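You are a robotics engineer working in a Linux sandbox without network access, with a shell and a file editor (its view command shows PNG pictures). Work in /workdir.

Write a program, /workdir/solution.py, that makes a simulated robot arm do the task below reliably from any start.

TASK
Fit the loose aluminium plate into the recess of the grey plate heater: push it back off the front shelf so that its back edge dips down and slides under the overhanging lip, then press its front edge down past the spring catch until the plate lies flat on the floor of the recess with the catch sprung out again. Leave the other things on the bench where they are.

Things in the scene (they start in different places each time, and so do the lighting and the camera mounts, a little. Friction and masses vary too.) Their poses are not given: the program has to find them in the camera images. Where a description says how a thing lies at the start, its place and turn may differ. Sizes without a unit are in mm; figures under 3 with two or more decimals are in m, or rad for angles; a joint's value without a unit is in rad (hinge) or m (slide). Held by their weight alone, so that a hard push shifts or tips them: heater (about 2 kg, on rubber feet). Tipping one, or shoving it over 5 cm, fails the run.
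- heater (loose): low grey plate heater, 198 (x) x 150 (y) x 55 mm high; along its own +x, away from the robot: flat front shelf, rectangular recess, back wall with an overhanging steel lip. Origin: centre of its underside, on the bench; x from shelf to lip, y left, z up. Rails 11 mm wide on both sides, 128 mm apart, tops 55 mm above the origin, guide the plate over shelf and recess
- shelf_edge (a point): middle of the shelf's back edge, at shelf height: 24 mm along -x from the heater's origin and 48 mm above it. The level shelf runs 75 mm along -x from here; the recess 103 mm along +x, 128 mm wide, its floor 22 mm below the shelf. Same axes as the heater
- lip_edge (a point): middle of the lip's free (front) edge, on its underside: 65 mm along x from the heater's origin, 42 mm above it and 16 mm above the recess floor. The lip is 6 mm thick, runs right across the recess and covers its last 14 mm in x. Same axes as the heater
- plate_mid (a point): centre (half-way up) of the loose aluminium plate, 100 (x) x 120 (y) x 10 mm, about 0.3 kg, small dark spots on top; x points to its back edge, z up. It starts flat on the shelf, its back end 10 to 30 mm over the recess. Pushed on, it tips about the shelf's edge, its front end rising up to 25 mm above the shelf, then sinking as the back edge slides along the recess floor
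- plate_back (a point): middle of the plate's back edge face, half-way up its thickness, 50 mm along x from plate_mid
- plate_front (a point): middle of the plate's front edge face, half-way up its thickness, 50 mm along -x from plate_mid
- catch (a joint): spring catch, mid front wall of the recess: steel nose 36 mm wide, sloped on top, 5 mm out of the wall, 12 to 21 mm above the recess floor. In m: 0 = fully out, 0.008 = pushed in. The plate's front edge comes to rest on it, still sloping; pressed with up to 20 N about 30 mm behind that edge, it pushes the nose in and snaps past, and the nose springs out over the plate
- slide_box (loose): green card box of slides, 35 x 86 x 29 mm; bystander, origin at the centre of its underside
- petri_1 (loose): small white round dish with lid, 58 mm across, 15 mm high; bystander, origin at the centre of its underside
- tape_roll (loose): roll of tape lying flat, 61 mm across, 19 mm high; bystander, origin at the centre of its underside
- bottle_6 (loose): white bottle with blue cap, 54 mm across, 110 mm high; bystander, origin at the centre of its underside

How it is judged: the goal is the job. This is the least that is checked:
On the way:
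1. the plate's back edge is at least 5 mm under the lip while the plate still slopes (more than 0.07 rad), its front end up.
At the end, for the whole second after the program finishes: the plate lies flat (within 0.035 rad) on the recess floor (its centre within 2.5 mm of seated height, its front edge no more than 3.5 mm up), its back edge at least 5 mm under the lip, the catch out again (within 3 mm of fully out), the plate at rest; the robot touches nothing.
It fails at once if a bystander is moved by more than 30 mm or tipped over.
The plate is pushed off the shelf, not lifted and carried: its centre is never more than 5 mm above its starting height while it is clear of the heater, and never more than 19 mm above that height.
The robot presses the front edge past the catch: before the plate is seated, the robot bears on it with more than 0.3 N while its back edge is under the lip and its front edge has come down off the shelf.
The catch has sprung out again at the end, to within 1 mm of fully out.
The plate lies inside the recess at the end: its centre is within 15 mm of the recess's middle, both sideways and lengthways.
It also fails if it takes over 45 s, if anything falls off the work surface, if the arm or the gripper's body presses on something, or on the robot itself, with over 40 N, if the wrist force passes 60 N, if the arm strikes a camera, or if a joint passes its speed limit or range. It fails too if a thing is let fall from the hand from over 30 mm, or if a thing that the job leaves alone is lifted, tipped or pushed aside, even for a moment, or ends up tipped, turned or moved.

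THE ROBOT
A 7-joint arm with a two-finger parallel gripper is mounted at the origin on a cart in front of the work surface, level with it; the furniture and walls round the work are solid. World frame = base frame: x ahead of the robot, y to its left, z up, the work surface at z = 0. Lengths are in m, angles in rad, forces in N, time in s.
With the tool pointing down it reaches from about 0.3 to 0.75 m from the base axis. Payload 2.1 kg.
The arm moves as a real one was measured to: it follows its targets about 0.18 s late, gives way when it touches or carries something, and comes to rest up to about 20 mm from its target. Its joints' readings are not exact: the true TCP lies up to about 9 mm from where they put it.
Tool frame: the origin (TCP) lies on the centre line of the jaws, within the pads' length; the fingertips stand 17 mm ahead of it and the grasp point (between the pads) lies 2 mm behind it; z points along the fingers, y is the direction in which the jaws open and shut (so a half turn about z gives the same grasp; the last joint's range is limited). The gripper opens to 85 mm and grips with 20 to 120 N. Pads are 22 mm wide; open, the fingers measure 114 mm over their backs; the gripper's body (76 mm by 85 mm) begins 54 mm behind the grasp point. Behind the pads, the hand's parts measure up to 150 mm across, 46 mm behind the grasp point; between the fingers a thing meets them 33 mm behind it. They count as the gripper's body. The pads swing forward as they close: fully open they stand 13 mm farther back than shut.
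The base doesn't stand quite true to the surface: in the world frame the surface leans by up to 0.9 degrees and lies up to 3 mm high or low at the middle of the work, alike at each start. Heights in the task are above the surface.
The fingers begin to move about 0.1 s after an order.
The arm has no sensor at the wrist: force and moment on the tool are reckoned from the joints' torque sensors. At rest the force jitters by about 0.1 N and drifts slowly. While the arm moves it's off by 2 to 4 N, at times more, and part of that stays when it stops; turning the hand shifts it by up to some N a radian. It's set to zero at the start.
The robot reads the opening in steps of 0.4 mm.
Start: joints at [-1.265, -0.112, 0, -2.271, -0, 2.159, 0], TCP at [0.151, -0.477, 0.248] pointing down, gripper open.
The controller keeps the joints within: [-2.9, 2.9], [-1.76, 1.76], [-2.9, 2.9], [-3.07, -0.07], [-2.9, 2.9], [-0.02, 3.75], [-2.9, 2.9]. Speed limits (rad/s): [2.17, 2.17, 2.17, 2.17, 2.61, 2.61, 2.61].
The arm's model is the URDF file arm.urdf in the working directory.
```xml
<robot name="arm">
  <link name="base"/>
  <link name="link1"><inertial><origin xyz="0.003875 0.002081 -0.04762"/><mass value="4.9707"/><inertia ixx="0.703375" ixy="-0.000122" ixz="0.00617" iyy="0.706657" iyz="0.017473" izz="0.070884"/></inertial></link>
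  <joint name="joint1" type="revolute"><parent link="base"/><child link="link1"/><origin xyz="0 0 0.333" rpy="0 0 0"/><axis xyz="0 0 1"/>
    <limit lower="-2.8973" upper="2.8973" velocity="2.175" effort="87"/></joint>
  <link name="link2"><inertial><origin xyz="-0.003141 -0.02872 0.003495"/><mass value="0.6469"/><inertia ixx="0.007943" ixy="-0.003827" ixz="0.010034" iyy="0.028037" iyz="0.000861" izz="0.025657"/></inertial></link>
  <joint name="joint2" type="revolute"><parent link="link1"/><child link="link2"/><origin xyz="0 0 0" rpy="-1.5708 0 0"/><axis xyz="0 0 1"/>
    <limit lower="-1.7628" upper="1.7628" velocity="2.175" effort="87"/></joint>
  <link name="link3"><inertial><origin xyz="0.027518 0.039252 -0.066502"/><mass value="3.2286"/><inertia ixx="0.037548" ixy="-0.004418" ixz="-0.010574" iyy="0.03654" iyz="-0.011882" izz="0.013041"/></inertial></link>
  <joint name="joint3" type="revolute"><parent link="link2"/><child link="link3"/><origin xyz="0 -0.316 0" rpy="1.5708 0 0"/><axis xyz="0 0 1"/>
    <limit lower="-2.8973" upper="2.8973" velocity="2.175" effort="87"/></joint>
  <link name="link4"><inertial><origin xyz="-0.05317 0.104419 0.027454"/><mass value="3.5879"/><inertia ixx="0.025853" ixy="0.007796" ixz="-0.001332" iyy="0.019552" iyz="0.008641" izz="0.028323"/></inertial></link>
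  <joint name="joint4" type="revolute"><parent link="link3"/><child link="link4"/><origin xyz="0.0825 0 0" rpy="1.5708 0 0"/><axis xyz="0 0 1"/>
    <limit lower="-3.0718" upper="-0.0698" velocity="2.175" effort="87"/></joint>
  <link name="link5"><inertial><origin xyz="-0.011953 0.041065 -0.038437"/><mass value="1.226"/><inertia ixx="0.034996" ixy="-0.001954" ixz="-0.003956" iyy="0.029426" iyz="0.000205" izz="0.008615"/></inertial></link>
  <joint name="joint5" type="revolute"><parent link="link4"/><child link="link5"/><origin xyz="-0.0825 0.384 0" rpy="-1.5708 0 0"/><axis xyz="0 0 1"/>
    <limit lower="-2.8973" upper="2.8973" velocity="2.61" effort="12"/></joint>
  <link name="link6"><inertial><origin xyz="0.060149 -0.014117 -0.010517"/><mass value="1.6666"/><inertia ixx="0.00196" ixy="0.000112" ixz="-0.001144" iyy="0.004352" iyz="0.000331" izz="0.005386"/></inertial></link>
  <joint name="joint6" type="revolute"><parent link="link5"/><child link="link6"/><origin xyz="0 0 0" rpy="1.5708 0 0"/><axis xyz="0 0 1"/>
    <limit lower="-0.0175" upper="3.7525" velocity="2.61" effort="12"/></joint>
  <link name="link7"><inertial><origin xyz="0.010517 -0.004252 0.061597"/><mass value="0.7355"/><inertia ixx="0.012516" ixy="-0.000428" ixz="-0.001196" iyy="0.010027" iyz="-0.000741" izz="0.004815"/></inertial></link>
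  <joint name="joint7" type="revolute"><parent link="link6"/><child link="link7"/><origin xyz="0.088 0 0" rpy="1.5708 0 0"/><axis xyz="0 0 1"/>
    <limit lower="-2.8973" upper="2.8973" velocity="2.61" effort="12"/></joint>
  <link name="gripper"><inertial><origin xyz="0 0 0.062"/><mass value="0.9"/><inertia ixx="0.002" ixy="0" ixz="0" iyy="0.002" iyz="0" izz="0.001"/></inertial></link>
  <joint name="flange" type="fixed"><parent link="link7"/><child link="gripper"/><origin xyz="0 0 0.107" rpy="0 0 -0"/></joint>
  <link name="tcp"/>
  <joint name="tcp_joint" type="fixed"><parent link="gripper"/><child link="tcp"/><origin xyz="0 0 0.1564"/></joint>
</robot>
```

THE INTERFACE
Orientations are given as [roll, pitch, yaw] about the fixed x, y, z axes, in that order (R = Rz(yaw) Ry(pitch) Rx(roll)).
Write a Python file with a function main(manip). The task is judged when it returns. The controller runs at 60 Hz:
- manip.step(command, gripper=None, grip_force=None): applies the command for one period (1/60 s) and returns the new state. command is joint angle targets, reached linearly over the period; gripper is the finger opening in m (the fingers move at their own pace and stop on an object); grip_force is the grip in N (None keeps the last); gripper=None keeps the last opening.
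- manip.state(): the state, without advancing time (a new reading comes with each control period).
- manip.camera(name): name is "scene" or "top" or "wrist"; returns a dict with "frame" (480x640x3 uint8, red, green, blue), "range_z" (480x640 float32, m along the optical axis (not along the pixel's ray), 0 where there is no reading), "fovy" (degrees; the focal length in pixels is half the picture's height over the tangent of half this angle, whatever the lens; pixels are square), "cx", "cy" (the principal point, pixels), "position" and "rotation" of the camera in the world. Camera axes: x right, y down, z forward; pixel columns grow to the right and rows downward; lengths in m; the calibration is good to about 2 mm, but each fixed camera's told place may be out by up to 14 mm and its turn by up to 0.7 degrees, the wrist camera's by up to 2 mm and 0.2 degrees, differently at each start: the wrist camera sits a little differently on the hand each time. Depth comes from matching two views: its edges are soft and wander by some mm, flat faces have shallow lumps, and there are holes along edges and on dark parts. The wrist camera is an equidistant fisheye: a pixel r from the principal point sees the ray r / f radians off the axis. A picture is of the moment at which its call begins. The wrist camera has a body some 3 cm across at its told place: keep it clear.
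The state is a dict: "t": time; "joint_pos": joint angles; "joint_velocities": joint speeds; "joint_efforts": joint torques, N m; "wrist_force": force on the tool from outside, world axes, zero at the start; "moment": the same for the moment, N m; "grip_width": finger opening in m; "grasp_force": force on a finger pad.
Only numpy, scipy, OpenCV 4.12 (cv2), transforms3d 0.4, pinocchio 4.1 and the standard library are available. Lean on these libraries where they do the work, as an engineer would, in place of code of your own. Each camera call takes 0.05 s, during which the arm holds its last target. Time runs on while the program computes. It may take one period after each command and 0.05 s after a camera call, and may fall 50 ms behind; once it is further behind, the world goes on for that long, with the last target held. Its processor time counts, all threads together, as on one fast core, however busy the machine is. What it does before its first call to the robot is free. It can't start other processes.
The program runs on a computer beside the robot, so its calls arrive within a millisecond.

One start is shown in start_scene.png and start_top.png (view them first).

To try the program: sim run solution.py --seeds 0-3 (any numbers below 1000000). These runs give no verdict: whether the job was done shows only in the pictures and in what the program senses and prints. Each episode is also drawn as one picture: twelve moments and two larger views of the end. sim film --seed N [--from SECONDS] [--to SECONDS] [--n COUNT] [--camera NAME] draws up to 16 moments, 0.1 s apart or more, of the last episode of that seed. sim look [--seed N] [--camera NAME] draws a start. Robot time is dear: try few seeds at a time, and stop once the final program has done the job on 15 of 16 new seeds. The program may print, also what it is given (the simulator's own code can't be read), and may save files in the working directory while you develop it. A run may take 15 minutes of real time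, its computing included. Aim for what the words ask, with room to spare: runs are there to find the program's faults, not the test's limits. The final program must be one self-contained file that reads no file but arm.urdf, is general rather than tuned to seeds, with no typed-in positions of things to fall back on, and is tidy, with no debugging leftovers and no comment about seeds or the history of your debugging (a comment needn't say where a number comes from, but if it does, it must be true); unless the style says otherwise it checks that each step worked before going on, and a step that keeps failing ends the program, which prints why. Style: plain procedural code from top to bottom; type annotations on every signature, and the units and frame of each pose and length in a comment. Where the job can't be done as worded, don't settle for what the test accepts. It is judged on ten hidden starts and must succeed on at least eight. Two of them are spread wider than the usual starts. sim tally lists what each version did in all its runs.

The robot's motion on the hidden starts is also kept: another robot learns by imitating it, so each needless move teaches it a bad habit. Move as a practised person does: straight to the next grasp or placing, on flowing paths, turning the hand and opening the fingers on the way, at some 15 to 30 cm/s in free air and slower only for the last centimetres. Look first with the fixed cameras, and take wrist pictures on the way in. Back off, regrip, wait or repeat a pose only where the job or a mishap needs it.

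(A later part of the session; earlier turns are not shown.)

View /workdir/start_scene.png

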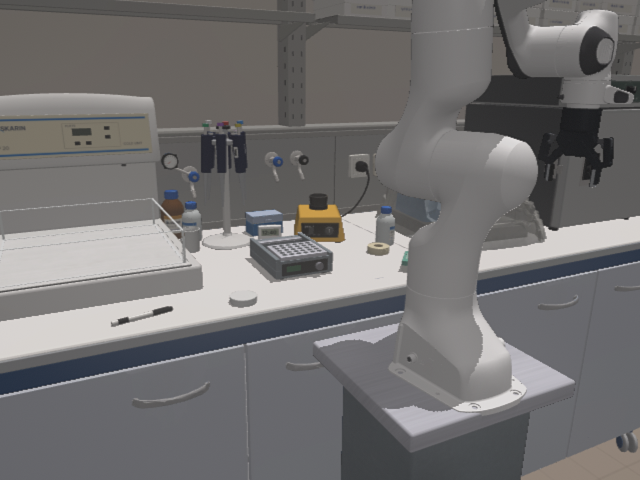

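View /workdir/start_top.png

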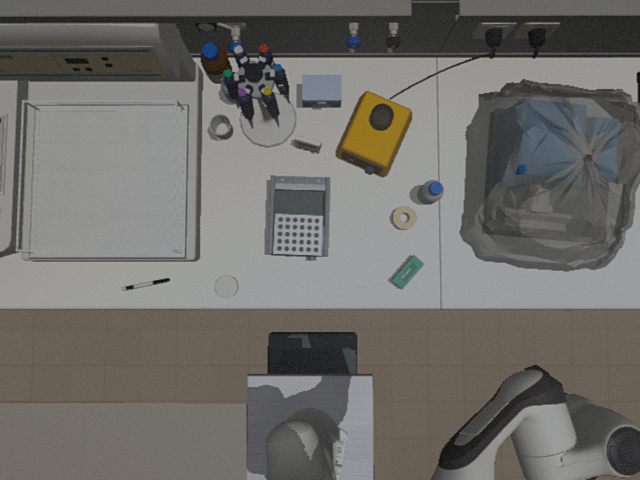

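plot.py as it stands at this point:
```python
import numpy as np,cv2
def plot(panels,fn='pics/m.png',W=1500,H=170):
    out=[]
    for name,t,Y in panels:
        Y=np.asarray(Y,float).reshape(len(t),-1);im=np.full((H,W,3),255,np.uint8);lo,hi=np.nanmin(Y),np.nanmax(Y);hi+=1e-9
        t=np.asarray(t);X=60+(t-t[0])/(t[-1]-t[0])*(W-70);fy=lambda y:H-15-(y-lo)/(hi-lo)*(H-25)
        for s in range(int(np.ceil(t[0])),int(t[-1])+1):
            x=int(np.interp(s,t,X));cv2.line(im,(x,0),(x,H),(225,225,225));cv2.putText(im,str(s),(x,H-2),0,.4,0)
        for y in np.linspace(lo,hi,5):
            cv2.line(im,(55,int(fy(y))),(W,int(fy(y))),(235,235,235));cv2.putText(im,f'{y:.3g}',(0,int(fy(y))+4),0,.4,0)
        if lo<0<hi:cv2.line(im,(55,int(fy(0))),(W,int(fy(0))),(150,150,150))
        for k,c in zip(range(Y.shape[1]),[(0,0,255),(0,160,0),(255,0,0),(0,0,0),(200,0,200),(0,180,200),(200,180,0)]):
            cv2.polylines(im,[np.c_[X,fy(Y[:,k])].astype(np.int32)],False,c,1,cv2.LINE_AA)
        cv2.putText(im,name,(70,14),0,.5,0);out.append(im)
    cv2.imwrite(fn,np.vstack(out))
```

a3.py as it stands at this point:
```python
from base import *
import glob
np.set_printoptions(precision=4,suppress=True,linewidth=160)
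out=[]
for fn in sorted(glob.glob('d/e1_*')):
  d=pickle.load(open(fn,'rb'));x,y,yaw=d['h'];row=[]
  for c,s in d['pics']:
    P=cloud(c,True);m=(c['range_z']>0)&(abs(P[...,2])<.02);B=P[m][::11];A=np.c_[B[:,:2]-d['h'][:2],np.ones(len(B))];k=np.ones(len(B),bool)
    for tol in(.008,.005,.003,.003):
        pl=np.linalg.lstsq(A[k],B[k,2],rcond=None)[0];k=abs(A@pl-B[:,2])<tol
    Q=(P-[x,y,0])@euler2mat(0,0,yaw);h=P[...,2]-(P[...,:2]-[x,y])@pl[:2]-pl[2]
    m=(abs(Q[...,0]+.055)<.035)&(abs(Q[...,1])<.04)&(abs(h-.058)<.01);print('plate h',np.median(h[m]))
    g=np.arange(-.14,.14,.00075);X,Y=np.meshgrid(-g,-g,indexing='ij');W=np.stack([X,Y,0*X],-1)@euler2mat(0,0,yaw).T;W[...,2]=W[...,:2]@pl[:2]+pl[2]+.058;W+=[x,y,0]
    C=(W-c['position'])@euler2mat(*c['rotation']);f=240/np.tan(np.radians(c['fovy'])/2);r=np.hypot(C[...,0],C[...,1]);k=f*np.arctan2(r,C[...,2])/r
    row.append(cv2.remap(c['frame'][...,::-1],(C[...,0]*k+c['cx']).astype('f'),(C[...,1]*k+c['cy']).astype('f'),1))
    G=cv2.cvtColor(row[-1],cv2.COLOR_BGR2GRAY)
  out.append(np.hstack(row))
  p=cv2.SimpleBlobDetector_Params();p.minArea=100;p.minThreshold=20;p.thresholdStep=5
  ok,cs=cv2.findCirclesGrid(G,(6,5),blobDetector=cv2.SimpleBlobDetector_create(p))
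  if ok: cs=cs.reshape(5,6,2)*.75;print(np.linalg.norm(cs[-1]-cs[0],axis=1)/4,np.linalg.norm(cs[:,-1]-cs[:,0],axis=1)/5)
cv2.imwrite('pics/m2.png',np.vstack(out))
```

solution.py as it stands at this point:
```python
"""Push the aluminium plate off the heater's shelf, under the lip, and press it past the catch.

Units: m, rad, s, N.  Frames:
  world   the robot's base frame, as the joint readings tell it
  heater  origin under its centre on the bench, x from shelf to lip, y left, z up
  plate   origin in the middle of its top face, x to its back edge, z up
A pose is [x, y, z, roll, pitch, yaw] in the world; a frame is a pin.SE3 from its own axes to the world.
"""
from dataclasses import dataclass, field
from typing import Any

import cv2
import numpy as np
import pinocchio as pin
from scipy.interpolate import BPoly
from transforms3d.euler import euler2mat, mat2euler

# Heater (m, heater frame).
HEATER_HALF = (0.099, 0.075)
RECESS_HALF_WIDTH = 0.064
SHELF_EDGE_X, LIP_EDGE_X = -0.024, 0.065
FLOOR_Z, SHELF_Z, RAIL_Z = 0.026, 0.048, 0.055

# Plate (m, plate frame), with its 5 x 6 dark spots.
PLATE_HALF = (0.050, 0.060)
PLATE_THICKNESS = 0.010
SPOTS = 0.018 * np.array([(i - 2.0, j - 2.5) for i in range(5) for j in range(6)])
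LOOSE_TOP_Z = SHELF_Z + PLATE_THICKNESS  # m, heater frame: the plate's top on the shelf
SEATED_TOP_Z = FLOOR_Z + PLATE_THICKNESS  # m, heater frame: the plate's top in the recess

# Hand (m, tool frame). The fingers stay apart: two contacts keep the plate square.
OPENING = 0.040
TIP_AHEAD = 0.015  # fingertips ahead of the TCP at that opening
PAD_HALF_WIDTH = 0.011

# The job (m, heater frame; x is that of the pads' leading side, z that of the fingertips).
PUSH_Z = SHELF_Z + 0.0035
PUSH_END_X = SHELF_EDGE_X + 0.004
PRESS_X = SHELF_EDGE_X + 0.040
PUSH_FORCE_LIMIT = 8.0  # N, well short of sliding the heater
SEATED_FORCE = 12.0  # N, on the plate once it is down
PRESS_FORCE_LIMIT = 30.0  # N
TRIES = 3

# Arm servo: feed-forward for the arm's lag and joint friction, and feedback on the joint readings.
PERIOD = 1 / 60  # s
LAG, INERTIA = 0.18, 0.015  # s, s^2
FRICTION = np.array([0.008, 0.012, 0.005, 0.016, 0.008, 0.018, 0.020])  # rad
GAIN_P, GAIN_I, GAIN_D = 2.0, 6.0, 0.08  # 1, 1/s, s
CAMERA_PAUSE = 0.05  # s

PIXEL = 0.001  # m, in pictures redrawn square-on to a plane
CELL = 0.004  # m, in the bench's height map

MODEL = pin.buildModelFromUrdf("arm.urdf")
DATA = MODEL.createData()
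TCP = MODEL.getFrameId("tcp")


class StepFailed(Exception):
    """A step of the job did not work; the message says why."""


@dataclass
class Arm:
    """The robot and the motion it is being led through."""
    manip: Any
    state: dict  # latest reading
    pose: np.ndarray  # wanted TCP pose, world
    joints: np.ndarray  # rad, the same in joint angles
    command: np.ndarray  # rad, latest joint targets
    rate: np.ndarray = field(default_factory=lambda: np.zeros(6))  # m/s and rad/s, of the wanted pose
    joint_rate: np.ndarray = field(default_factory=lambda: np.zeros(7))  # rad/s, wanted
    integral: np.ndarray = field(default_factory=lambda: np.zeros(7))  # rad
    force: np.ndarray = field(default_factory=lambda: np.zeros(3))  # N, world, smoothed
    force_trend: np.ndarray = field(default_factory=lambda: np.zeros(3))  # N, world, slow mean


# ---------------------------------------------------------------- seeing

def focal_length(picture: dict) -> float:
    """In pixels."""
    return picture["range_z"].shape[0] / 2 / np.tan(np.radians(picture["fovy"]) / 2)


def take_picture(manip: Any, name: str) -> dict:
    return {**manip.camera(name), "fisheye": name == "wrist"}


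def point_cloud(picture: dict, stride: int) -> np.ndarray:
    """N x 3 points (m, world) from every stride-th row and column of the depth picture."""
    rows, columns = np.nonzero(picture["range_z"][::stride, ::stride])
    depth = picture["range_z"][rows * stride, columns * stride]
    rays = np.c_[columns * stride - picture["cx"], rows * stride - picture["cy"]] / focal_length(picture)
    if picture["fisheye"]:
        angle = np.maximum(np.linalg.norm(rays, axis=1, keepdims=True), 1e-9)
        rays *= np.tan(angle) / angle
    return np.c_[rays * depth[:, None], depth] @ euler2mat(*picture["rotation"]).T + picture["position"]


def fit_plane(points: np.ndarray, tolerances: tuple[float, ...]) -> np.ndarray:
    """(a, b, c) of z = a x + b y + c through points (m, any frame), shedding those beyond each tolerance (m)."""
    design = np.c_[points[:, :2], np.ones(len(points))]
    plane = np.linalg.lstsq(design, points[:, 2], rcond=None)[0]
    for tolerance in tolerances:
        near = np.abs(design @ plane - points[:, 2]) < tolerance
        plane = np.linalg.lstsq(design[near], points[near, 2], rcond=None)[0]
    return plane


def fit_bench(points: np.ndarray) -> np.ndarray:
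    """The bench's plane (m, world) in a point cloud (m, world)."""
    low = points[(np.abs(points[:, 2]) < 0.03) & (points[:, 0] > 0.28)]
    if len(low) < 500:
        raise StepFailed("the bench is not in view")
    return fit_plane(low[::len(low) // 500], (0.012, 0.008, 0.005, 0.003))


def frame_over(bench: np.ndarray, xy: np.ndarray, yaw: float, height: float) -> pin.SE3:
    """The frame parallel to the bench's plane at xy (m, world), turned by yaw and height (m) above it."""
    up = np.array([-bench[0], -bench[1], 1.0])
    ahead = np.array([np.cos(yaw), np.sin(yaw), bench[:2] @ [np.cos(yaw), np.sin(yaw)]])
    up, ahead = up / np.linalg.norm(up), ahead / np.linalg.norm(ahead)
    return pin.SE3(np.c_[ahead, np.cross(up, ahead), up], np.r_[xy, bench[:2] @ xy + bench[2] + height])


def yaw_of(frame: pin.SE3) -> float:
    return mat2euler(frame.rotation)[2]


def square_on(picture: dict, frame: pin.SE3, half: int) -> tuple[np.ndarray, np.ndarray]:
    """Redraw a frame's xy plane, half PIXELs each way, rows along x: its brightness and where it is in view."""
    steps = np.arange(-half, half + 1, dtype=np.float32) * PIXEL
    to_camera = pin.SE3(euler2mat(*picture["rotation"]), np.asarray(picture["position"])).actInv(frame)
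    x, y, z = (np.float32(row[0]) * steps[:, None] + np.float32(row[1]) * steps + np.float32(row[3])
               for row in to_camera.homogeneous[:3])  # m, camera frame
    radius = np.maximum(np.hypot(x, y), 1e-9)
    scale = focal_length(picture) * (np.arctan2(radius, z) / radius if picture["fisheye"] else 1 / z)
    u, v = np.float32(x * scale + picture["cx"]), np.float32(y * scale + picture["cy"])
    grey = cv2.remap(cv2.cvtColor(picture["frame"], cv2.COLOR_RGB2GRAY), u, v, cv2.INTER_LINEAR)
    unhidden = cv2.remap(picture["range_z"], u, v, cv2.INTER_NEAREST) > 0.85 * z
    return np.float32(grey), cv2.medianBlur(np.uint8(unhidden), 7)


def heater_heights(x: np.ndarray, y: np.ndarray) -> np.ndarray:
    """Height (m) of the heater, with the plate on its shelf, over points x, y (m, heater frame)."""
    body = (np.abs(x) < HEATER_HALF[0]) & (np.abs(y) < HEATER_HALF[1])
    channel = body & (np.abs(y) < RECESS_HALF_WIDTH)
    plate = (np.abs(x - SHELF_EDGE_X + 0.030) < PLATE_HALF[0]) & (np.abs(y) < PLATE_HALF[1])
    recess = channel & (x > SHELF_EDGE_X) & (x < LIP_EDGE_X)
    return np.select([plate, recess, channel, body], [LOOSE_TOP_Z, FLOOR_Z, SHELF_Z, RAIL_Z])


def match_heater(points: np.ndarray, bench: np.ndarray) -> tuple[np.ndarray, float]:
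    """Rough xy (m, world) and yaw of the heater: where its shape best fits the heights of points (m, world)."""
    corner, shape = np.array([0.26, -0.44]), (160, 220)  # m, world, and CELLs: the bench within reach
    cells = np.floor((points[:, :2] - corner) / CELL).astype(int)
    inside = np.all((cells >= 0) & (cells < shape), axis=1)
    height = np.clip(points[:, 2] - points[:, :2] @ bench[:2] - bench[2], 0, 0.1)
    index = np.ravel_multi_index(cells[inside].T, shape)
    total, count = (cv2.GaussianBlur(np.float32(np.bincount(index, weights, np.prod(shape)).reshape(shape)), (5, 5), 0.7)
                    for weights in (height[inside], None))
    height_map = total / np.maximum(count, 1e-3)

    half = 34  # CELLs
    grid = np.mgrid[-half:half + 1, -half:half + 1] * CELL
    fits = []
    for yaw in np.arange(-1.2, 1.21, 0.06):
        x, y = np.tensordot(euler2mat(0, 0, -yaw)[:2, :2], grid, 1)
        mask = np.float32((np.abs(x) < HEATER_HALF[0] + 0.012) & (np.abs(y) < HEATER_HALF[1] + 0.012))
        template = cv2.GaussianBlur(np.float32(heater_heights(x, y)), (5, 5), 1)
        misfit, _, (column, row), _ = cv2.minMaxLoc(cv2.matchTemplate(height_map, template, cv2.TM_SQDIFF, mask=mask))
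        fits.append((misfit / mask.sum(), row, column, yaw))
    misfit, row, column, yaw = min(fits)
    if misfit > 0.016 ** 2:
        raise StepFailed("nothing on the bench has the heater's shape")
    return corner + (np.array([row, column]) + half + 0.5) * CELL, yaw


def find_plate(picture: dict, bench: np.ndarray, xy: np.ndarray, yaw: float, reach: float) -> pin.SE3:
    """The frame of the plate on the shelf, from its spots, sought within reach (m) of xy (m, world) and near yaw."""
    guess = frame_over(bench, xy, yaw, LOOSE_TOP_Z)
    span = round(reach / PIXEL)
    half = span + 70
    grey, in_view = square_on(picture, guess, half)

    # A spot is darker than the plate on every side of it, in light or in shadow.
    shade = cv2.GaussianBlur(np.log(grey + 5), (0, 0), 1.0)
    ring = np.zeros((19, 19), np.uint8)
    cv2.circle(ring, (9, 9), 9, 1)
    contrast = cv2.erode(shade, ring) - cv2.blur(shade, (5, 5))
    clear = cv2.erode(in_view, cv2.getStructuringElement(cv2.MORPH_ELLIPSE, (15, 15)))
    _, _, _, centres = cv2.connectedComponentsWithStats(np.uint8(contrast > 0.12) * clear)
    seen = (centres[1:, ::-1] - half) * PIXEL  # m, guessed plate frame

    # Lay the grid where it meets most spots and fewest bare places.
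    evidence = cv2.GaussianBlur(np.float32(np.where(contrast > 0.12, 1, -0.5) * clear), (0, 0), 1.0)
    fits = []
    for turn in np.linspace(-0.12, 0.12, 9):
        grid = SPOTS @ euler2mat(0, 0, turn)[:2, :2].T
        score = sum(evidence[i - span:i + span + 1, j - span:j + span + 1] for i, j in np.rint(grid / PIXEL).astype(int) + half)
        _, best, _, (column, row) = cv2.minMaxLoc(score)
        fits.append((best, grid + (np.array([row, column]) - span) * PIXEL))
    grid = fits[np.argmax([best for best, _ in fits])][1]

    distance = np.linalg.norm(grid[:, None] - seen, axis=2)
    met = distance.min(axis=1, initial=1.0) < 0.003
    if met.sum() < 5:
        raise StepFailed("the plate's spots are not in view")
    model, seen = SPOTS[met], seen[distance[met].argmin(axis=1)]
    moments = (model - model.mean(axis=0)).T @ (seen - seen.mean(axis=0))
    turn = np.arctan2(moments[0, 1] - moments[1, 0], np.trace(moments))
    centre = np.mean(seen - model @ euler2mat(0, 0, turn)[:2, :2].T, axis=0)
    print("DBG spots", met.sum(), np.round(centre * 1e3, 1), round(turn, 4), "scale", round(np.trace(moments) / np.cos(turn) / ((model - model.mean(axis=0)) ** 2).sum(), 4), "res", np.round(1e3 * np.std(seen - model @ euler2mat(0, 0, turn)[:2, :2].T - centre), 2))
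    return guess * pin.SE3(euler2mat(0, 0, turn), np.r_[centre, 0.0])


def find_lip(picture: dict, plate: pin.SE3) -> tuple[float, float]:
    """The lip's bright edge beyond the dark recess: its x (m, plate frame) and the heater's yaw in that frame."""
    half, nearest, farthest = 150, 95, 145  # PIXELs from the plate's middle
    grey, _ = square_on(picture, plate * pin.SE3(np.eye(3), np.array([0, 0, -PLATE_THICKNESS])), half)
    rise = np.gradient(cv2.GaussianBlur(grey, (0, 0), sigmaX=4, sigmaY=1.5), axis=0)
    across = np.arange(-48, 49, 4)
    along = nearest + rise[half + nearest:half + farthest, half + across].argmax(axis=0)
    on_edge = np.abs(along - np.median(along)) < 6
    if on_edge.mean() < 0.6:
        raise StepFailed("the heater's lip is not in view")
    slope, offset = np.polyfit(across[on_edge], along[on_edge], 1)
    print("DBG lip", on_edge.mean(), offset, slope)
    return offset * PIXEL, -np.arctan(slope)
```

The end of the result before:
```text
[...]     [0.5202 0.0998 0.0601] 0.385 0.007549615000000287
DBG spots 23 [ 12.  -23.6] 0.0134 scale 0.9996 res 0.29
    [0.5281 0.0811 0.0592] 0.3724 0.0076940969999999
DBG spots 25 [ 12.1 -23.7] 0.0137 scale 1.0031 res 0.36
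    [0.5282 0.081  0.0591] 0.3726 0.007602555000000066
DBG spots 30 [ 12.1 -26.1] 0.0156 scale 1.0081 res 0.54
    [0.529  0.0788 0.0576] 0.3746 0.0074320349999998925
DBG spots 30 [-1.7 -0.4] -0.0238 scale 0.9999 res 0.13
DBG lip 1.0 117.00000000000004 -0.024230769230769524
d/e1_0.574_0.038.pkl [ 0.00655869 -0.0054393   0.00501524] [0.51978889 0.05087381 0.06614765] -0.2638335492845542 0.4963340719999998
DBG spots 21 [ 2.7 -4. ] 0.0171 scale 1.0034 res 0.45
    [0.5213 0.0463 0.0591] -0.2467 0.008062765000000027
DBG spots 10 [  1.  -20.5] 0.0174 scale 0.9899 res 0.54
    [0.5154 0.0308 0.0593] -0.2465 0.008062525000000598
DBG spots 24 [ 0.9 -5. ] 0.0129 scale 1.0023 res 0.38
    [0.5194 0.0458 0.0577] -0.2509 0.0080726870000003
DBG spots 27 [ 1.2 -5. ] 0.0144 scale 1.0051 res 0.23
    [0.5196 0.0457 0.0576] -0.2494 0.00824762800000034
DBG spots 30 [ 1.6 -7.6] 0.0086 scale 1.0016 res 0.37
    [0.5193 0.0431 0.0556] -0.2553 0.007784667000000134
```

```bash
cd /workdir; cat > motion.txt <<'E'


def survey(manip: Any) -> tuple[pin.SE3, pin.SE3]:
    """From the top camera: the plate's frame (rough), and the heater's frame relative to the plate's (exact)."""
    picture = take_picture(manip, "top")
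    points = point_cloud(picture, 2)
    bench = fit_bench(points)
    xy, yaw = match_heater(points, bench)
    plate = find_plate(picture, bench, xy + (SHELF_EDGE_X - 0.030) * np.array([np.cos(yaw), np.sin(yaw)]), yaw, 0.035)
    lip_x, turn = find_lip(picture, plate)
    return plate, pin.SE3(euler2mat(0, 0, turn), np.array([lip_x - LIP_EDGE_X, 0.0, -LOOSE_TOP_Z]))


def refine_plate(arm: Arm, plate: pin.SE3, reach: float) -> pin.SE3:
    """The plate's frame from a wrist picture, sought within reach (m) of the frame known so far."""
    picture = wrist_picture(arm)
    bench = fit_bench(point_cloud(picture, 4))
    return find_plate(picture, bench, plate.translation[:2], yaw_of(plate), reach)


def plate_surface(arm: Arm, heater: pin.SE3) -> tuple[float, float]:
    """From a wrist picture: height (m, heater frame, at x = 0) and slope of what lies in the front of the recess."""
    points = point_cloud(wrist_picture(arm), 3)
    now = frame_over(fit_bench(points), heater.translation[:2], yaw_of(heater), 0.0)
    x, y, z = ((points - now.translation) @ now.rotation).T
    top = (x > SHELF_EDGE_X + 0.012) & (x < SHELF_EDGE_X + 0.060) & (np.abs(y) < 0.045) & (z < 0.09)
    if top.sum() < 50:
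        raise StepFailed("the recess is not in view")
    slope, _, height = fit_plane(np.c_[x, y, z][top], (0.01, 0.005, 0.002, 0.002))
    print("DBG surface", top.sum(), round(height * 1e3, 1), round(slope, 3), round(_, 3))
    return height, -slope


# ---------------------------------------------------------------- moving

def tcp_frame(joints: np.ndarray) -> pin.SE3:
    pin.framesForwardKinematics(MODEL, DATA, joints)
    return DATA.oMf[TCP].copy()


def solve_joints(pose: np.ndarray, joints: np.ndarray) -> np.ndarray:
    """Joint angles near joints that put the TCP at pose (world), the upper arm left unrolled."""
    goal = pin.SE3(euler2mat(*pose[3:]), pose[:3].copy())
    free = [0, 1, 3, 4, 5, 6]
    joints = joints.copy()
    for _ in range(3):
        error = pin.log6(tcp_frame(joints).actInv(goal)).vector
        jacobian = pin.computeFrameJacobian(MODEL, DATA, joints, TCP, pin.LOCAL)
        joints[free] += np.linalg.solve(jacobian[:, free], error)
    if np.any(joints < MODEL.lowerPositionLimit + 0.05) or np.any(joints > MODEL.upperPositionLimit - 0.05):
        raise StepFailed("the heater is out of the arm's reach")
    return joints


def connect(manip: Any) -> Arm:
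    state = manip.state()
    joints = np.array(state["joint_pos"])
    tcp = tcp_frame(joints)
    roll, pitch, yaw = mat2euler(tcp.rotation)
    return Arm(manip, state, np.r_[tcp.translation, roll % (2 * np.pi), pitch, yaw], joints, joints.copy())


def servo(arm: Arm, path: BPoly, time: float) -> None:
    """One control period that leads the arm to where path (TCP poses, world) is at time (s)."""
    before, now, after = (solve_joints(pose, arm.joints) for pose in path(time + PERIOD * np.array([-1, 0, 1])))
    rate = (after - before) / (2 * PERIOD)
    acceleration = (after - 2 * now + before) / PERIOD ** 2
    error = before - arm.state["joint_pos"]
    arm.integral = np.clip(arm.integral + GAIN_I * PERIOD * error, -0.04, 0.04)
    arm.command = (now + LAG * rate + INERTIA * acceleration + FRICTION * np.tanh(rate / 0.02)
                   + GAIN_P * error + arm.integral + GAIN_D * (rate - arm.state["joint_velocities"]))
    arm.pose, arm.rate, arm.joints, arm.joint_rate = path(time), path(time, 1), now, rate
    arm.state = arm.manip.step(arm.command, gripper=OPENING)
    arm.force += 0.35 * (arm.state["wrist_force"] - arm.force)
    arm.force_trend += 0.05 * (arm.state["wrist_force"] - arm.force_trend)


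def wrist_picture(arm: Arm) -> dict:
    """A picture taken in passing: the wanted pose runs on through the camera's pause, as the arm does."""
    picture = take_picture(arm.manip, "wrist")
    arm.state = arm.manip.state()
    arm.pose = arm.pose + arm.rate * CAMERA_PAUSE
    return picture


def path_through(arm: Arm, legs: list[tuple[float, np.ndarray, np.ndarray]]) -> BPoly:
    """A smooth path on from the present motion. A leg is its time (s), end pose (world) and end velocity (m/s, world)."""
    times = np.cumsum([0.0] + [duration for duration, _, _ in legs])
    knots = [(arm.pose, arm.rate)] + [(pose, np.r_[velocity, 0, 0, 0]) for _, pose, velocity in legs]
    pieces = [[p0, p0 + v0 * span / 5, p0 + v0 * span / 2.5, p1 - v1 * span / 2.5, p1 - v1 * span / 5, p1]
              for (p0, v0), (p1, v1), span in zip(knots, knots[1:], np.diff(times))]
    return BPoly(np.swapaxes(pieces, 0, 1), times)


def follow(arm: Arm, path: BPoly, against: np.ndarray | None = None, limit: float = np.inf) -> bool:
    """Follow path (world) to its end, or until limit (N) resists it along against (world). True if it was resisted."""
    unloaded = arm.force_trend.copy()
    for time in np.arange(PERIOD, path.x[-1] + PERIOD / 2, PERIOD):
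        servo(arm, path, time)
        if against is not None and (unloaded - arm.force) @ against > limit:
            return True
    return False


def yield_to_contact(arm: Arm) -> None:
    """Start the next path from where the hand has really come to a stop."""
    arm.pose = np.r_[tcp_frame(arm.state["joint_pos"]).translation, arm.pose[3:]]
    arm.rate = np.zeros(6)


# ---------------------------------------------------------------- the job

def hand_pose(heater: pin.SE3, x: float, z: float) -> np.ndarray:
    """TCP pose (world), square to the heater, with the pads' leading side at x and the tips at z (m, heater frame)."""
    roll, pitch, yaw = mat2euler(heater.rotation)
    return np.r_[heater.act(np.array([x - PAD_HALF_WIDTH, 0.0, z + TIP_AHEAD])), roll + np.pi, pitch, yaw]


def hand_place(arm: Arm, heater: pin.SE3) -> tuple[float, float]:
    """Where the pads' leading side (x) and the fingertips (z) are now (m, heater frame)."""
    x, _, z = heater.actInv(tcp_frame(arm.state["joint_pos"]).translation)
    return x + PAD_HALF_WIDTH, z - TIP_AHEAD


def approach(arm: Arm, plate: pin.SE3, heater_on_plate: pin.SE3) -> tuple[pin.SE3, float]:
    """Swing in and down in front of the plate, looking twice. The heater's frame and the plate's front x (m) in it."""
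    front_x = -heater_on_plate.translation[0] - PLATE_HALF[0]
    high = hand_pose(plate * heater_on_plate, front_x - 0.015, 0.195)
    way = high[:3] - arm.pose[:3]
    heading = np.r_[way[:2], 0.0] / np.linalg.norm(way[:2])
    high[:3] -= 0.04 * heading
    follow(arm, path_through(arm, [(np.linalg.norm(way) / 0.23, high, 0.15 * heading - 0.09 * UP)]))
    plate = refine_plate(arm, plate, 0.05)

    low = hand_pose(plate * heater_on_plate, front_x - 0.018, 0.095)
    follow(arm, path_through(arm, [(0.8, low, -0.09 * UP)]))
    plate = refine_plate(arm, plate, 0.007)

    return plate * heater_on_plate, front_x


def push(arm: Arm, heater: pin.SE3, front_x: float) -> None:
    ahead = heater.rotation[:, 0]
    follow(arm, path_through(arm, [(0.85, hand_pose(heater, front_x - 0.008, PUSH_Z), 0.03 * ahead)]))
    slow_x = PUSH_END_X - 0.010
    stopped = follow(arm, path_through(arm, [((slow_x - front_x + 0.008) / 0.05, hand_pose(heater, slow_x, PUSH_Z), 0.03 * ahead),
                                   (0.55, hand_pose(heater, PUSH_END_X, PUSH_Z), 0 * ahead)]), ahead, PUSH_FORCE_LIMIT)
    print("DBG push", arm.state["t"], stopped, np.round(hand_place(arm, heater), 4))
    yield_to_contact(arm)


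def press(arm: Arm, heater: pin.SE3) -> None:
    ahead = heater.rotation[:, 0]
    follow(arm, path_through(arm, [(0.45, hand_pose(heater, PUSH_END_X + 0.002, 0.066), 0.05 * ahead + 0.01 * UP)]))
    plate_surface(arm, heater)
    follow(arm, path_through(arm, [(0.7, hand_pose(heater, PRESS_X, 0.055), -0.025 * UP)]))
    unloaded = arm.force_trend[2]
    path = path_through(arm, [(1.4, hand_pose(heater, PRESS_X, 0.020), -0.025 * UP)])
    for time in np.arange(PERIOD, path.x[-1], PERIOD):
        servo(arm, path, time)
        down = hand_place(arm, heater)[1] < SEATED_TOP_Z + 0.004
        if arm.force[2] - unloaded > (SEATED_FORCE if down else PRESS_FORCE_LIMIT):
            break
    print("DBG press", arm.state["t"], time, arm.force[2] - unloaded, np.round(hand_place(arm, heater), 4))
    yield_to_contact(arm)


def main(manip: Any) -> None:
    try:
        plate, heater_on_plate = survey(manip)
        arm = connect(manip)
        heater, front_x = approach(arm, plate, heater_on_plate)
        manip.heater = heater
        push(arm, heater, front_x)
        press(arm, heater)
        follow(arm, path_through(arm, [(0.9, hand_pose(heater, PRESS_X, 0.12), np.zeros(3))]))
        plate_surface(arm, heater)
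    except StepFailed as failure:
        print(f"Stopped: {failure}.")
E
cat motion.txt >> solution.py
sed -i 's/^PIXEL = 0.001/UP = np.array([0.0, 0.0, 1.0])  # world\nPIXEL = 0.001/' solution.py
cat > devtail.txt <<'E'

import pickle as _pk, time as _tm
class _P:
    def __init__(s,m): s.m=m;s.log=[];s.pics=[];s.heater=None;s.arm=None
    def state(s): return s.m.state()
    def camera(s,n):
        c=s.m.camera(n);s.pics.append((n,c,s.m.state()));return c
    def step(s,q,**k):
        st=s.m.step(q,**k);s.log.append((np.array(q),st,s.arm.pose.copy()));return st
_main=main;_connect=connect
def connect(m):
    m.arm=_connect(m);return m.arm
_approach=approach
def approach(arm,*a):
    r=_approach(arm,*a);arm.manip.heater=r[0];return r
def main(m):
    p=_P(m)
    try:_main(p)
    finally:
        k=f"{p.pics[0][1]['position'][0]*1e5:.0f}";print('key',k)
        _pk.dump(dict(log=p.log,pics=p.pics,heater=None if p.heater is None else p.heater.homogeneous),open(f'd/r_{k}.pkl','wb'))
E
cat > dev.sh <<'E'
cat solution.py devtail.txt > dev.py; sim run dev.py --seeds $1
E
cat > show.py <<'E'
import sys,pickle
from solution import *
from plot import plot
d=pickle.load(open(f'd/r_{sys.argv[1]}.pkl','rb'));L=d['log'];H=pin.SE3(d['heater'])
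t=np.array([l[1]['t'] for l in L]);p=np.array([H.actInv(tcp_frame(l[1]['joint_pos']).translation) for l in L]);r=np.array([H.actInv(l[2][:3]) for l in L]);c=np.array([H.actInv(tcp_frame(l[0]).translation) for l in L])
o=np.array([PAD_HALF_WIDTH,0,-TIP_AHEAD])
plot([('pos mm',t,np.clip((p+o)*1e3,-130,100)),('z',t,np.clip(np.c_[p[:,2]+o[2],r[:,2]+o[2]]*1e3,30,70)),('err',t,np.clip((p-r)*1e3,-6,6)),('speed',t,np.linalg.norm(np.gradient(p,t,axis=0),axis=1)),('cmd-p',t,np.clip(c-p,-.05,.05)*1e3),('F',t,np.array([l[1]['wrist_force'] for l in L])@H.rotation),('qd',t,[l[1]['joint_velocities'] for l in L])],H=170)
I=[c['frame'][...,::-1] for n,c,s in d['pics'] if n=='wrist'][:4];I+=[I[0]*0]*(4-len(I))
cv2.imwrite('pics/m2.png',np.vstack([np.hstack(I[:2]),np.hstack(I[2:])]))
E
bash dev.sh 1
```

```text
seed 1: ran (11.37 s, 0.12 s of it while the program computed)
  peaks (forces smoothed over 0.04 s; joint_speed as a share of its limit): {'wrist_N': 17.82, 'joint_speed': 0.47}
  printed:
    DBG spots 30 [-4.1 -2.7] -0.0015 scale 0.996 res 0.19
    DBG lip 1.0 121.84000000000006 -0.005769230769230792
    DBG spots 18 [ 12. -25.] 0.014 scale 0.9919 res 0.43
    DBG spots 8 [-0.7  3.2] 0.0173 scale 0.9781 res 0.62
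    DBG push 6.875 False [-0.0187  0.0515]
    DBG surface 691 47.9 -0.147 0.004
    DBG press 9.125 1.0499999999999998 12.432011595952456 [0.0163 0.0352]
    DBG surface 1068 36.6 -0.001 0.001
    key 41836
seed 1 drawn, picture: /workdir/pics/film_7_1.png
1 run
```

```bash
cd /workdir; python3 show.py 41836
```

View /workdir/pics/m.png

View /workdir/pics/m2.png

View /workdir/pics/film_7_1.png

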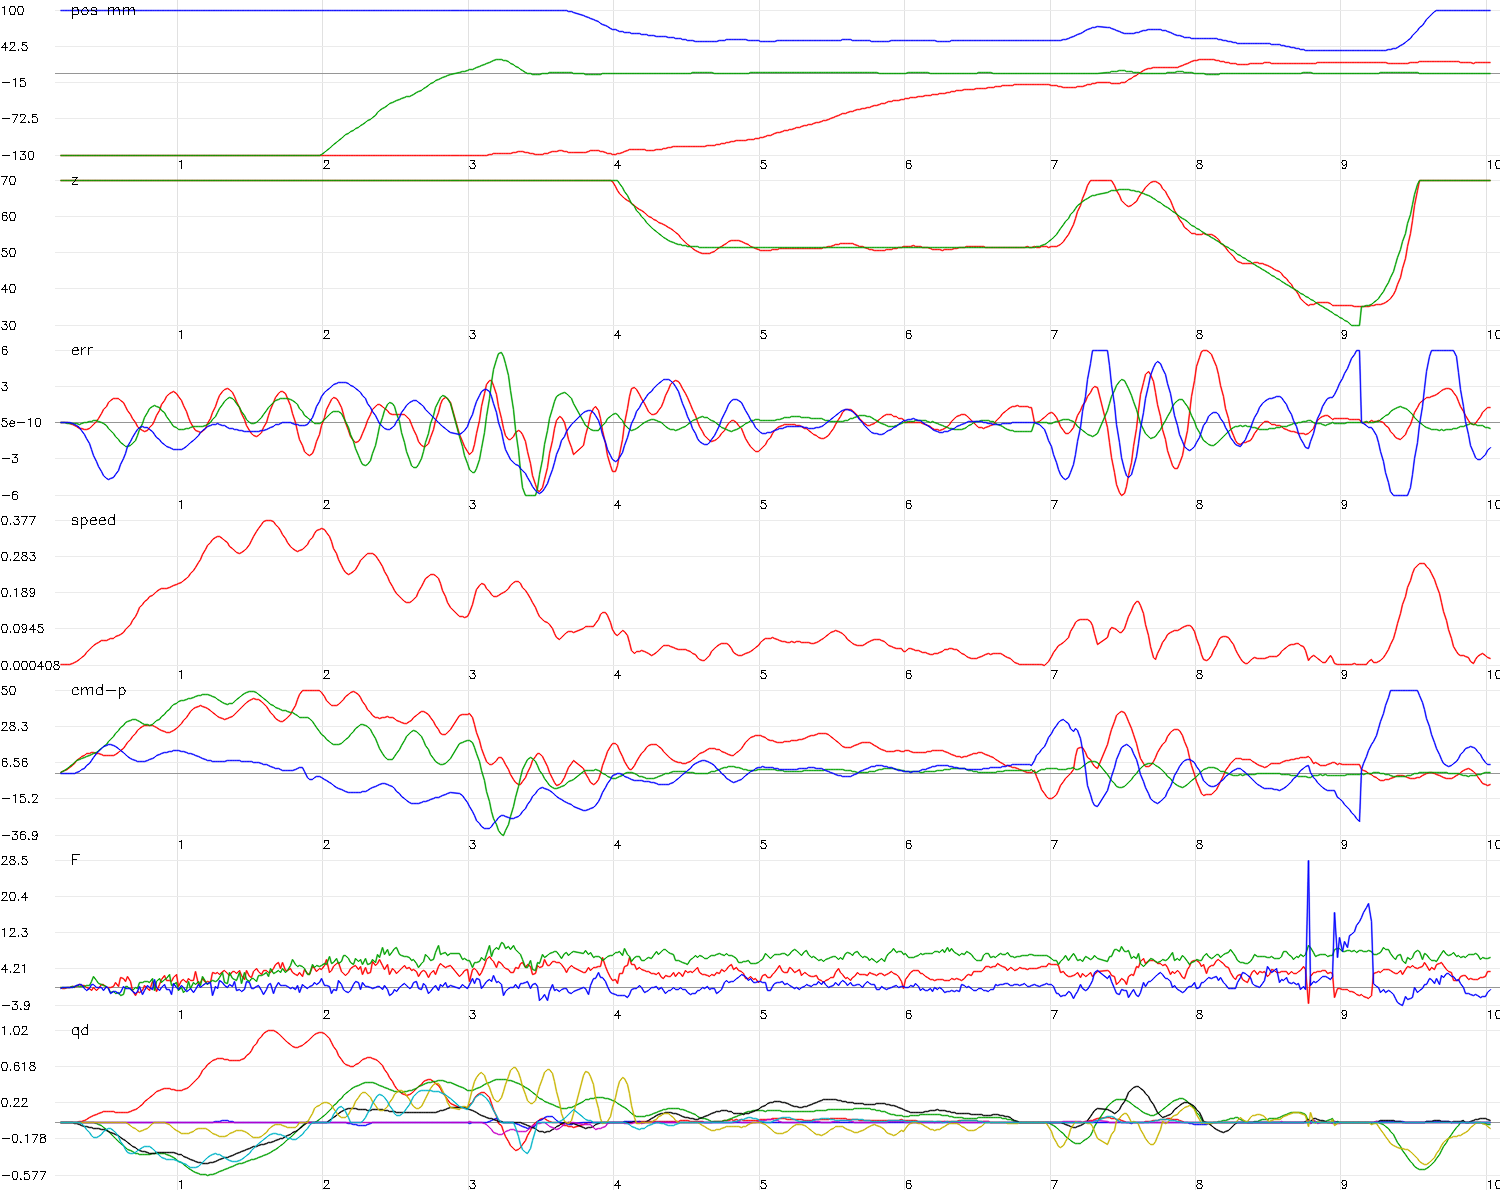

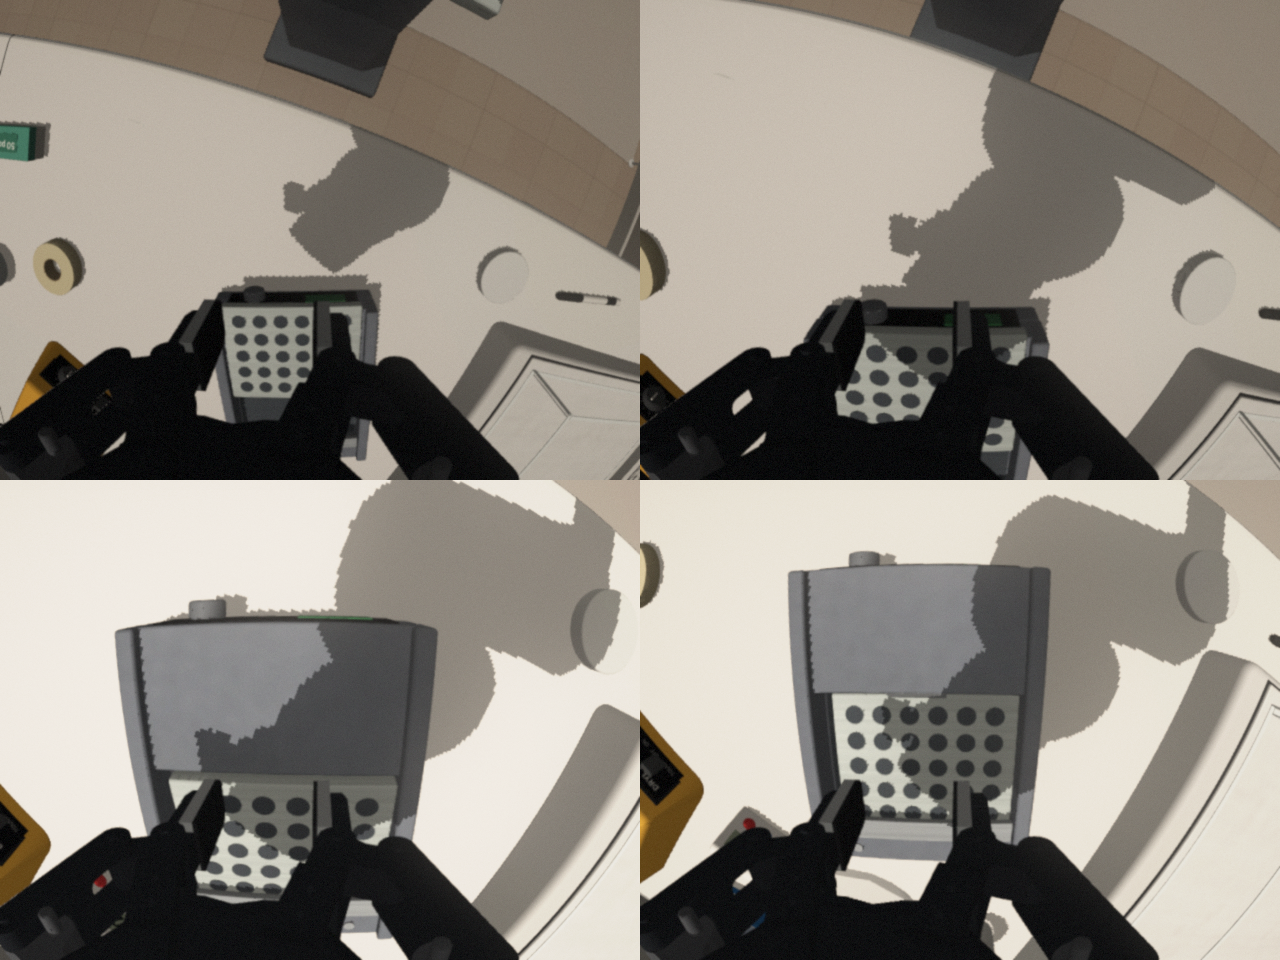

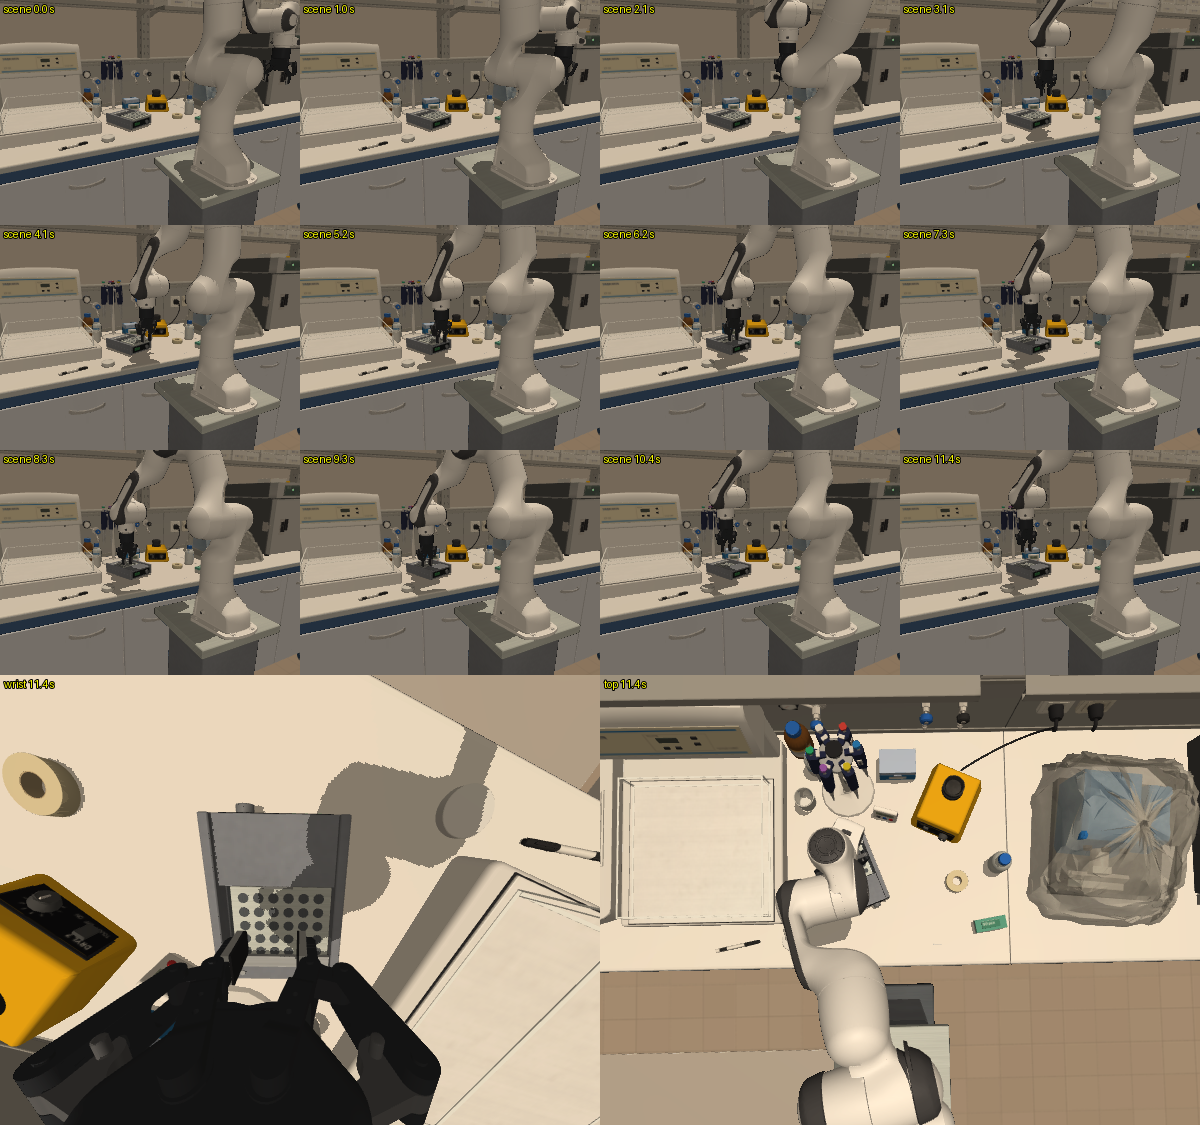

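```bash
cd /workdir; cat > a5.py <<'E'
from solution import *
import pickle,glob
from scipy.signal import savgol_filter as sg
from scipy.optimize import lsq_linear
np.set_printoptions(precision=3,suppress=True,linewidth=170)
sets=[]
for fn in glob.glob('d/e1_*')+glob.glob('d/r_41836*'):
    L=pickle.load(open(fn,'rb'))['log'];t=np.array([l[1]['t'] for l in L]);T=np.arange(t[0],t[-1] if 'e1' in fn else 8.2,PERIOD)
    idx=np.searchsorted(t,T+1e-3)-1;qc=np.array([l[0] for l in L])[idx]
    q=np.array([np.interp(T,t,[l[1]['joint_pos'][j] for l in L]) for j in range(7)]).T;v=np.array([np.interp(T,t,[l[1]['joint_velocities'][j] for l in L]) for j in range(7)]).T
    sets.append((qc,q,v,sg(v,5,2,deriv=1,delta=PERIOD,axis=0)))
for dl in range(0,7):
    A=[];B=[]
    for qc,q,v,a in sets:
        for i in range(8,len(q)):
            J=pin.computeFrameJacobian(MODEL,DATA,q[i],MODEL.getFrameId('gripper'),pin.LOCAL_WORLD_ALIGNED);e=qc[i-dl]-q[i]
            Jt,Jr=J[:3].T@J[:3],J[3:].T@J[3:]
            tau=pin.rnea(MODEL,DATA,q[i],v[i],a[i]).copy()-pin.computeGeneralizedGravity(MODEL,DATA,q[i])
            R=np.c_[np.diag(e),Jt@e,Jr@e,-np.diag(v[i]),-Jt@v[i],-Jr@v[i],-np.diag(np.sign(v[i])),-np.diag(a[i])]
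            m=abs(v[i])>.02;A.append(R[m]);B.append(tau[m])
    A=np.vstack(A);B=np.concatenate(B);x=lsq_linear(A,B,bounds=(0,np.inf)).x
    print(dl,(A@x-B).std(),B.std(),'\n K',x[:9],'\n D',x[9:18],'\n f',x[18:25],'arm',x[25:])
for j in (0,1,3,5,6):
  for dl in range(0,7):
    A=np.vstack([np.c_[v[8:,j],a[8:,j],np.sign(v[8:,j])][abs(v[8:,j])>.02] for qc,q,v,a in sets]);B=np.concatenate([(qc[8-dl:len(q)-dl,j]-q[8:,j])[abs(v[8:,j])>.02] for qc,q,v,a in sets])
    x=np.linalg.lstsq(A,B,rcond=None)[0];print(j,dl,x*1e3,round((A@x-B).std()*1e3,2))
E
python3 a5.py
```

```text
0 0.4276600526890284 0.6704631516741613 
 K [ 20.508  23.031 142.496   1.672   0.823   5.563   0.     89.78    0.79 ] 
 D [5.213 6.574 9.162 0.963 0.858 0.591 0.045 3.831 0.   ] 
 f [0.267 0.    0.593 0.382 0.    0.078 0.024] arm [0.    0.    0.262 0.    0.01  0.015 0.   ]
1 0.4076511063490077 0.6704631516741613 
 K [ 28.552  24.765 143.68    3.233   4.159   7.543   0.     96.827   2.645] 
 D [ 6.138  6.814 16.475  1.292  1.114  0.689  0.053  2.953  0.325] 
 f [0.327 0.    0.514 0.422 0.085 0.144 0.06 ] arm [0.    0.    0.31  0.    0.038 0.039 0.001]
2 0.3932849709723671 0.6704631516741613 
 K [ 40.577  26.514 144.237   5.612  15.887   8.987   0.     99.333   5.613] 
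 D [ 7.347  7.042 23.362  1.717  2.037  0.7    0.05   0.991  0.797] 
 f [0.405 0.    0.469 0.462 0.359 0.206 0.116] arm [0.    0.    0.286 0.    0.108 0.054 0.011]
3 0.3931733501879758 0.6704631516741613 
 K [ 57.083  27.442 140.06    7.329  22.545   9.292   0.276 102.711   8.442] 
 D [ 8.557  6.985 28.383  1.869  2.481  0.647  0.064  0.     1.149] 
 f [0.511 0.    0.452 0.49  0.527 0.235 0.175] arm [0.    0.    0.178 0.    0.102 0.045 0.014]
4 0.417823239782067 0.6704631516741613 
 K [ 77.234  27.268 133.924   7.14   22.138   8.37    1.06  105.611  10.452] 
 D [ 9.452  6.585 31.451  1.566  2.088  0.527  0.115  0.     1.278] 
 f [0.641 0.    0.47  0.48  0.55  0.227 0.23 ] arm [0.    0.    0.027 0.    0.032 0.013 0.006]
5 0.4714904522738289 0.6704631516741613 
 K [ 92.374  26.422 133.55    4.517  17.419   7.272   0.    102.986  10.954] 
 D [ 9.239  5.967 34.011  0.869  1.155  0.409  0.     0.     1.104] 
 f [0.739 0.    0.518 0.418 0.479 0.204 0.216] arm [0. 0. 0. 0. 0. 0. 0.]
6 0.5436313484998152 0.6704631516741613 
 K [ 81.187  25.219 132.403   0.      6.801   5.011   0.     91.83    8.974] 
 D [ 6.674  5.181 35.518  0.     0.157  0.252  0.003  0.     0.666] 
 f [0.646 0.    0.565 0.309 0.248 0.136 0.18 ] arm [0. 0. 0. 0. 0. 0. 0.]
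0 0 [165.804  12.788   6.617] 8.52
0 1 [149.784  11.348   6.703] 6.48
0 2 [133.635   9.717   6.815] 4.84
0 3 [117.352   7.926   6.947] 3.81
0 4 [100.951   6.038   7.082] 3.47
0 5 [84.43   4.118  7.216] 3.63
0 6 [67.824  2.264  7.324] 3.89
1 0 [236.863  26.525   8.012] 13.32
1 1 [225.878  23.987   7.41 ] 12.09
1 2 [214.394  21.356   6.846] 11.13
1 3 [202.444  18.634   6.304] 10.49
1 4 [190.05   15.843   5.774] 10.16
1 5 [177.281  13.043   5.231] 10.07
1 6 [164.307  10.276   4.618] 10.14
3 0 [226.556  19.369  18.624] 10.59
3 1 [213.595  16.89   18.346] 9.13
3 2 [200.286  14.312  18.056] 8.0
3 3 [186.647  11.691  17.743] 7.24
3 4 [172.759   9.068  17.383] 6.79
3 5 [158.612   6.452  16.977] 6.58
3 6 [144.203   3.883  16.527] 6.6
5 0 [90.645  7.842 27.916] 15.12
5 1 [88.062  7.618 26.715] 12.87
5 2 [84.399  6.697 25.603] 11.28
5 3 [78.352  5.204 24.735] 10.43
5 4 [69.221  3.356 24.162] 10.11
5 5 [56.544  1.448 23.895] 10.04
5 6 [40.459 -0.307 23.904] 10.12
6 0 [153.627   8.739  23.018] 11.74
6 1 [141.349   8.114  22.963] 9.84
6 2 [128.783   6.875  22.86 ] 8.44
6 3 [115.523   5.141  22.748] 7.64
6 4 [101.368   3.105  22.633] 7.33
6 5 [86.321  0.976 22.469] 7.29
6 6 [70.301 -1.009 22.282] 7.37
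```

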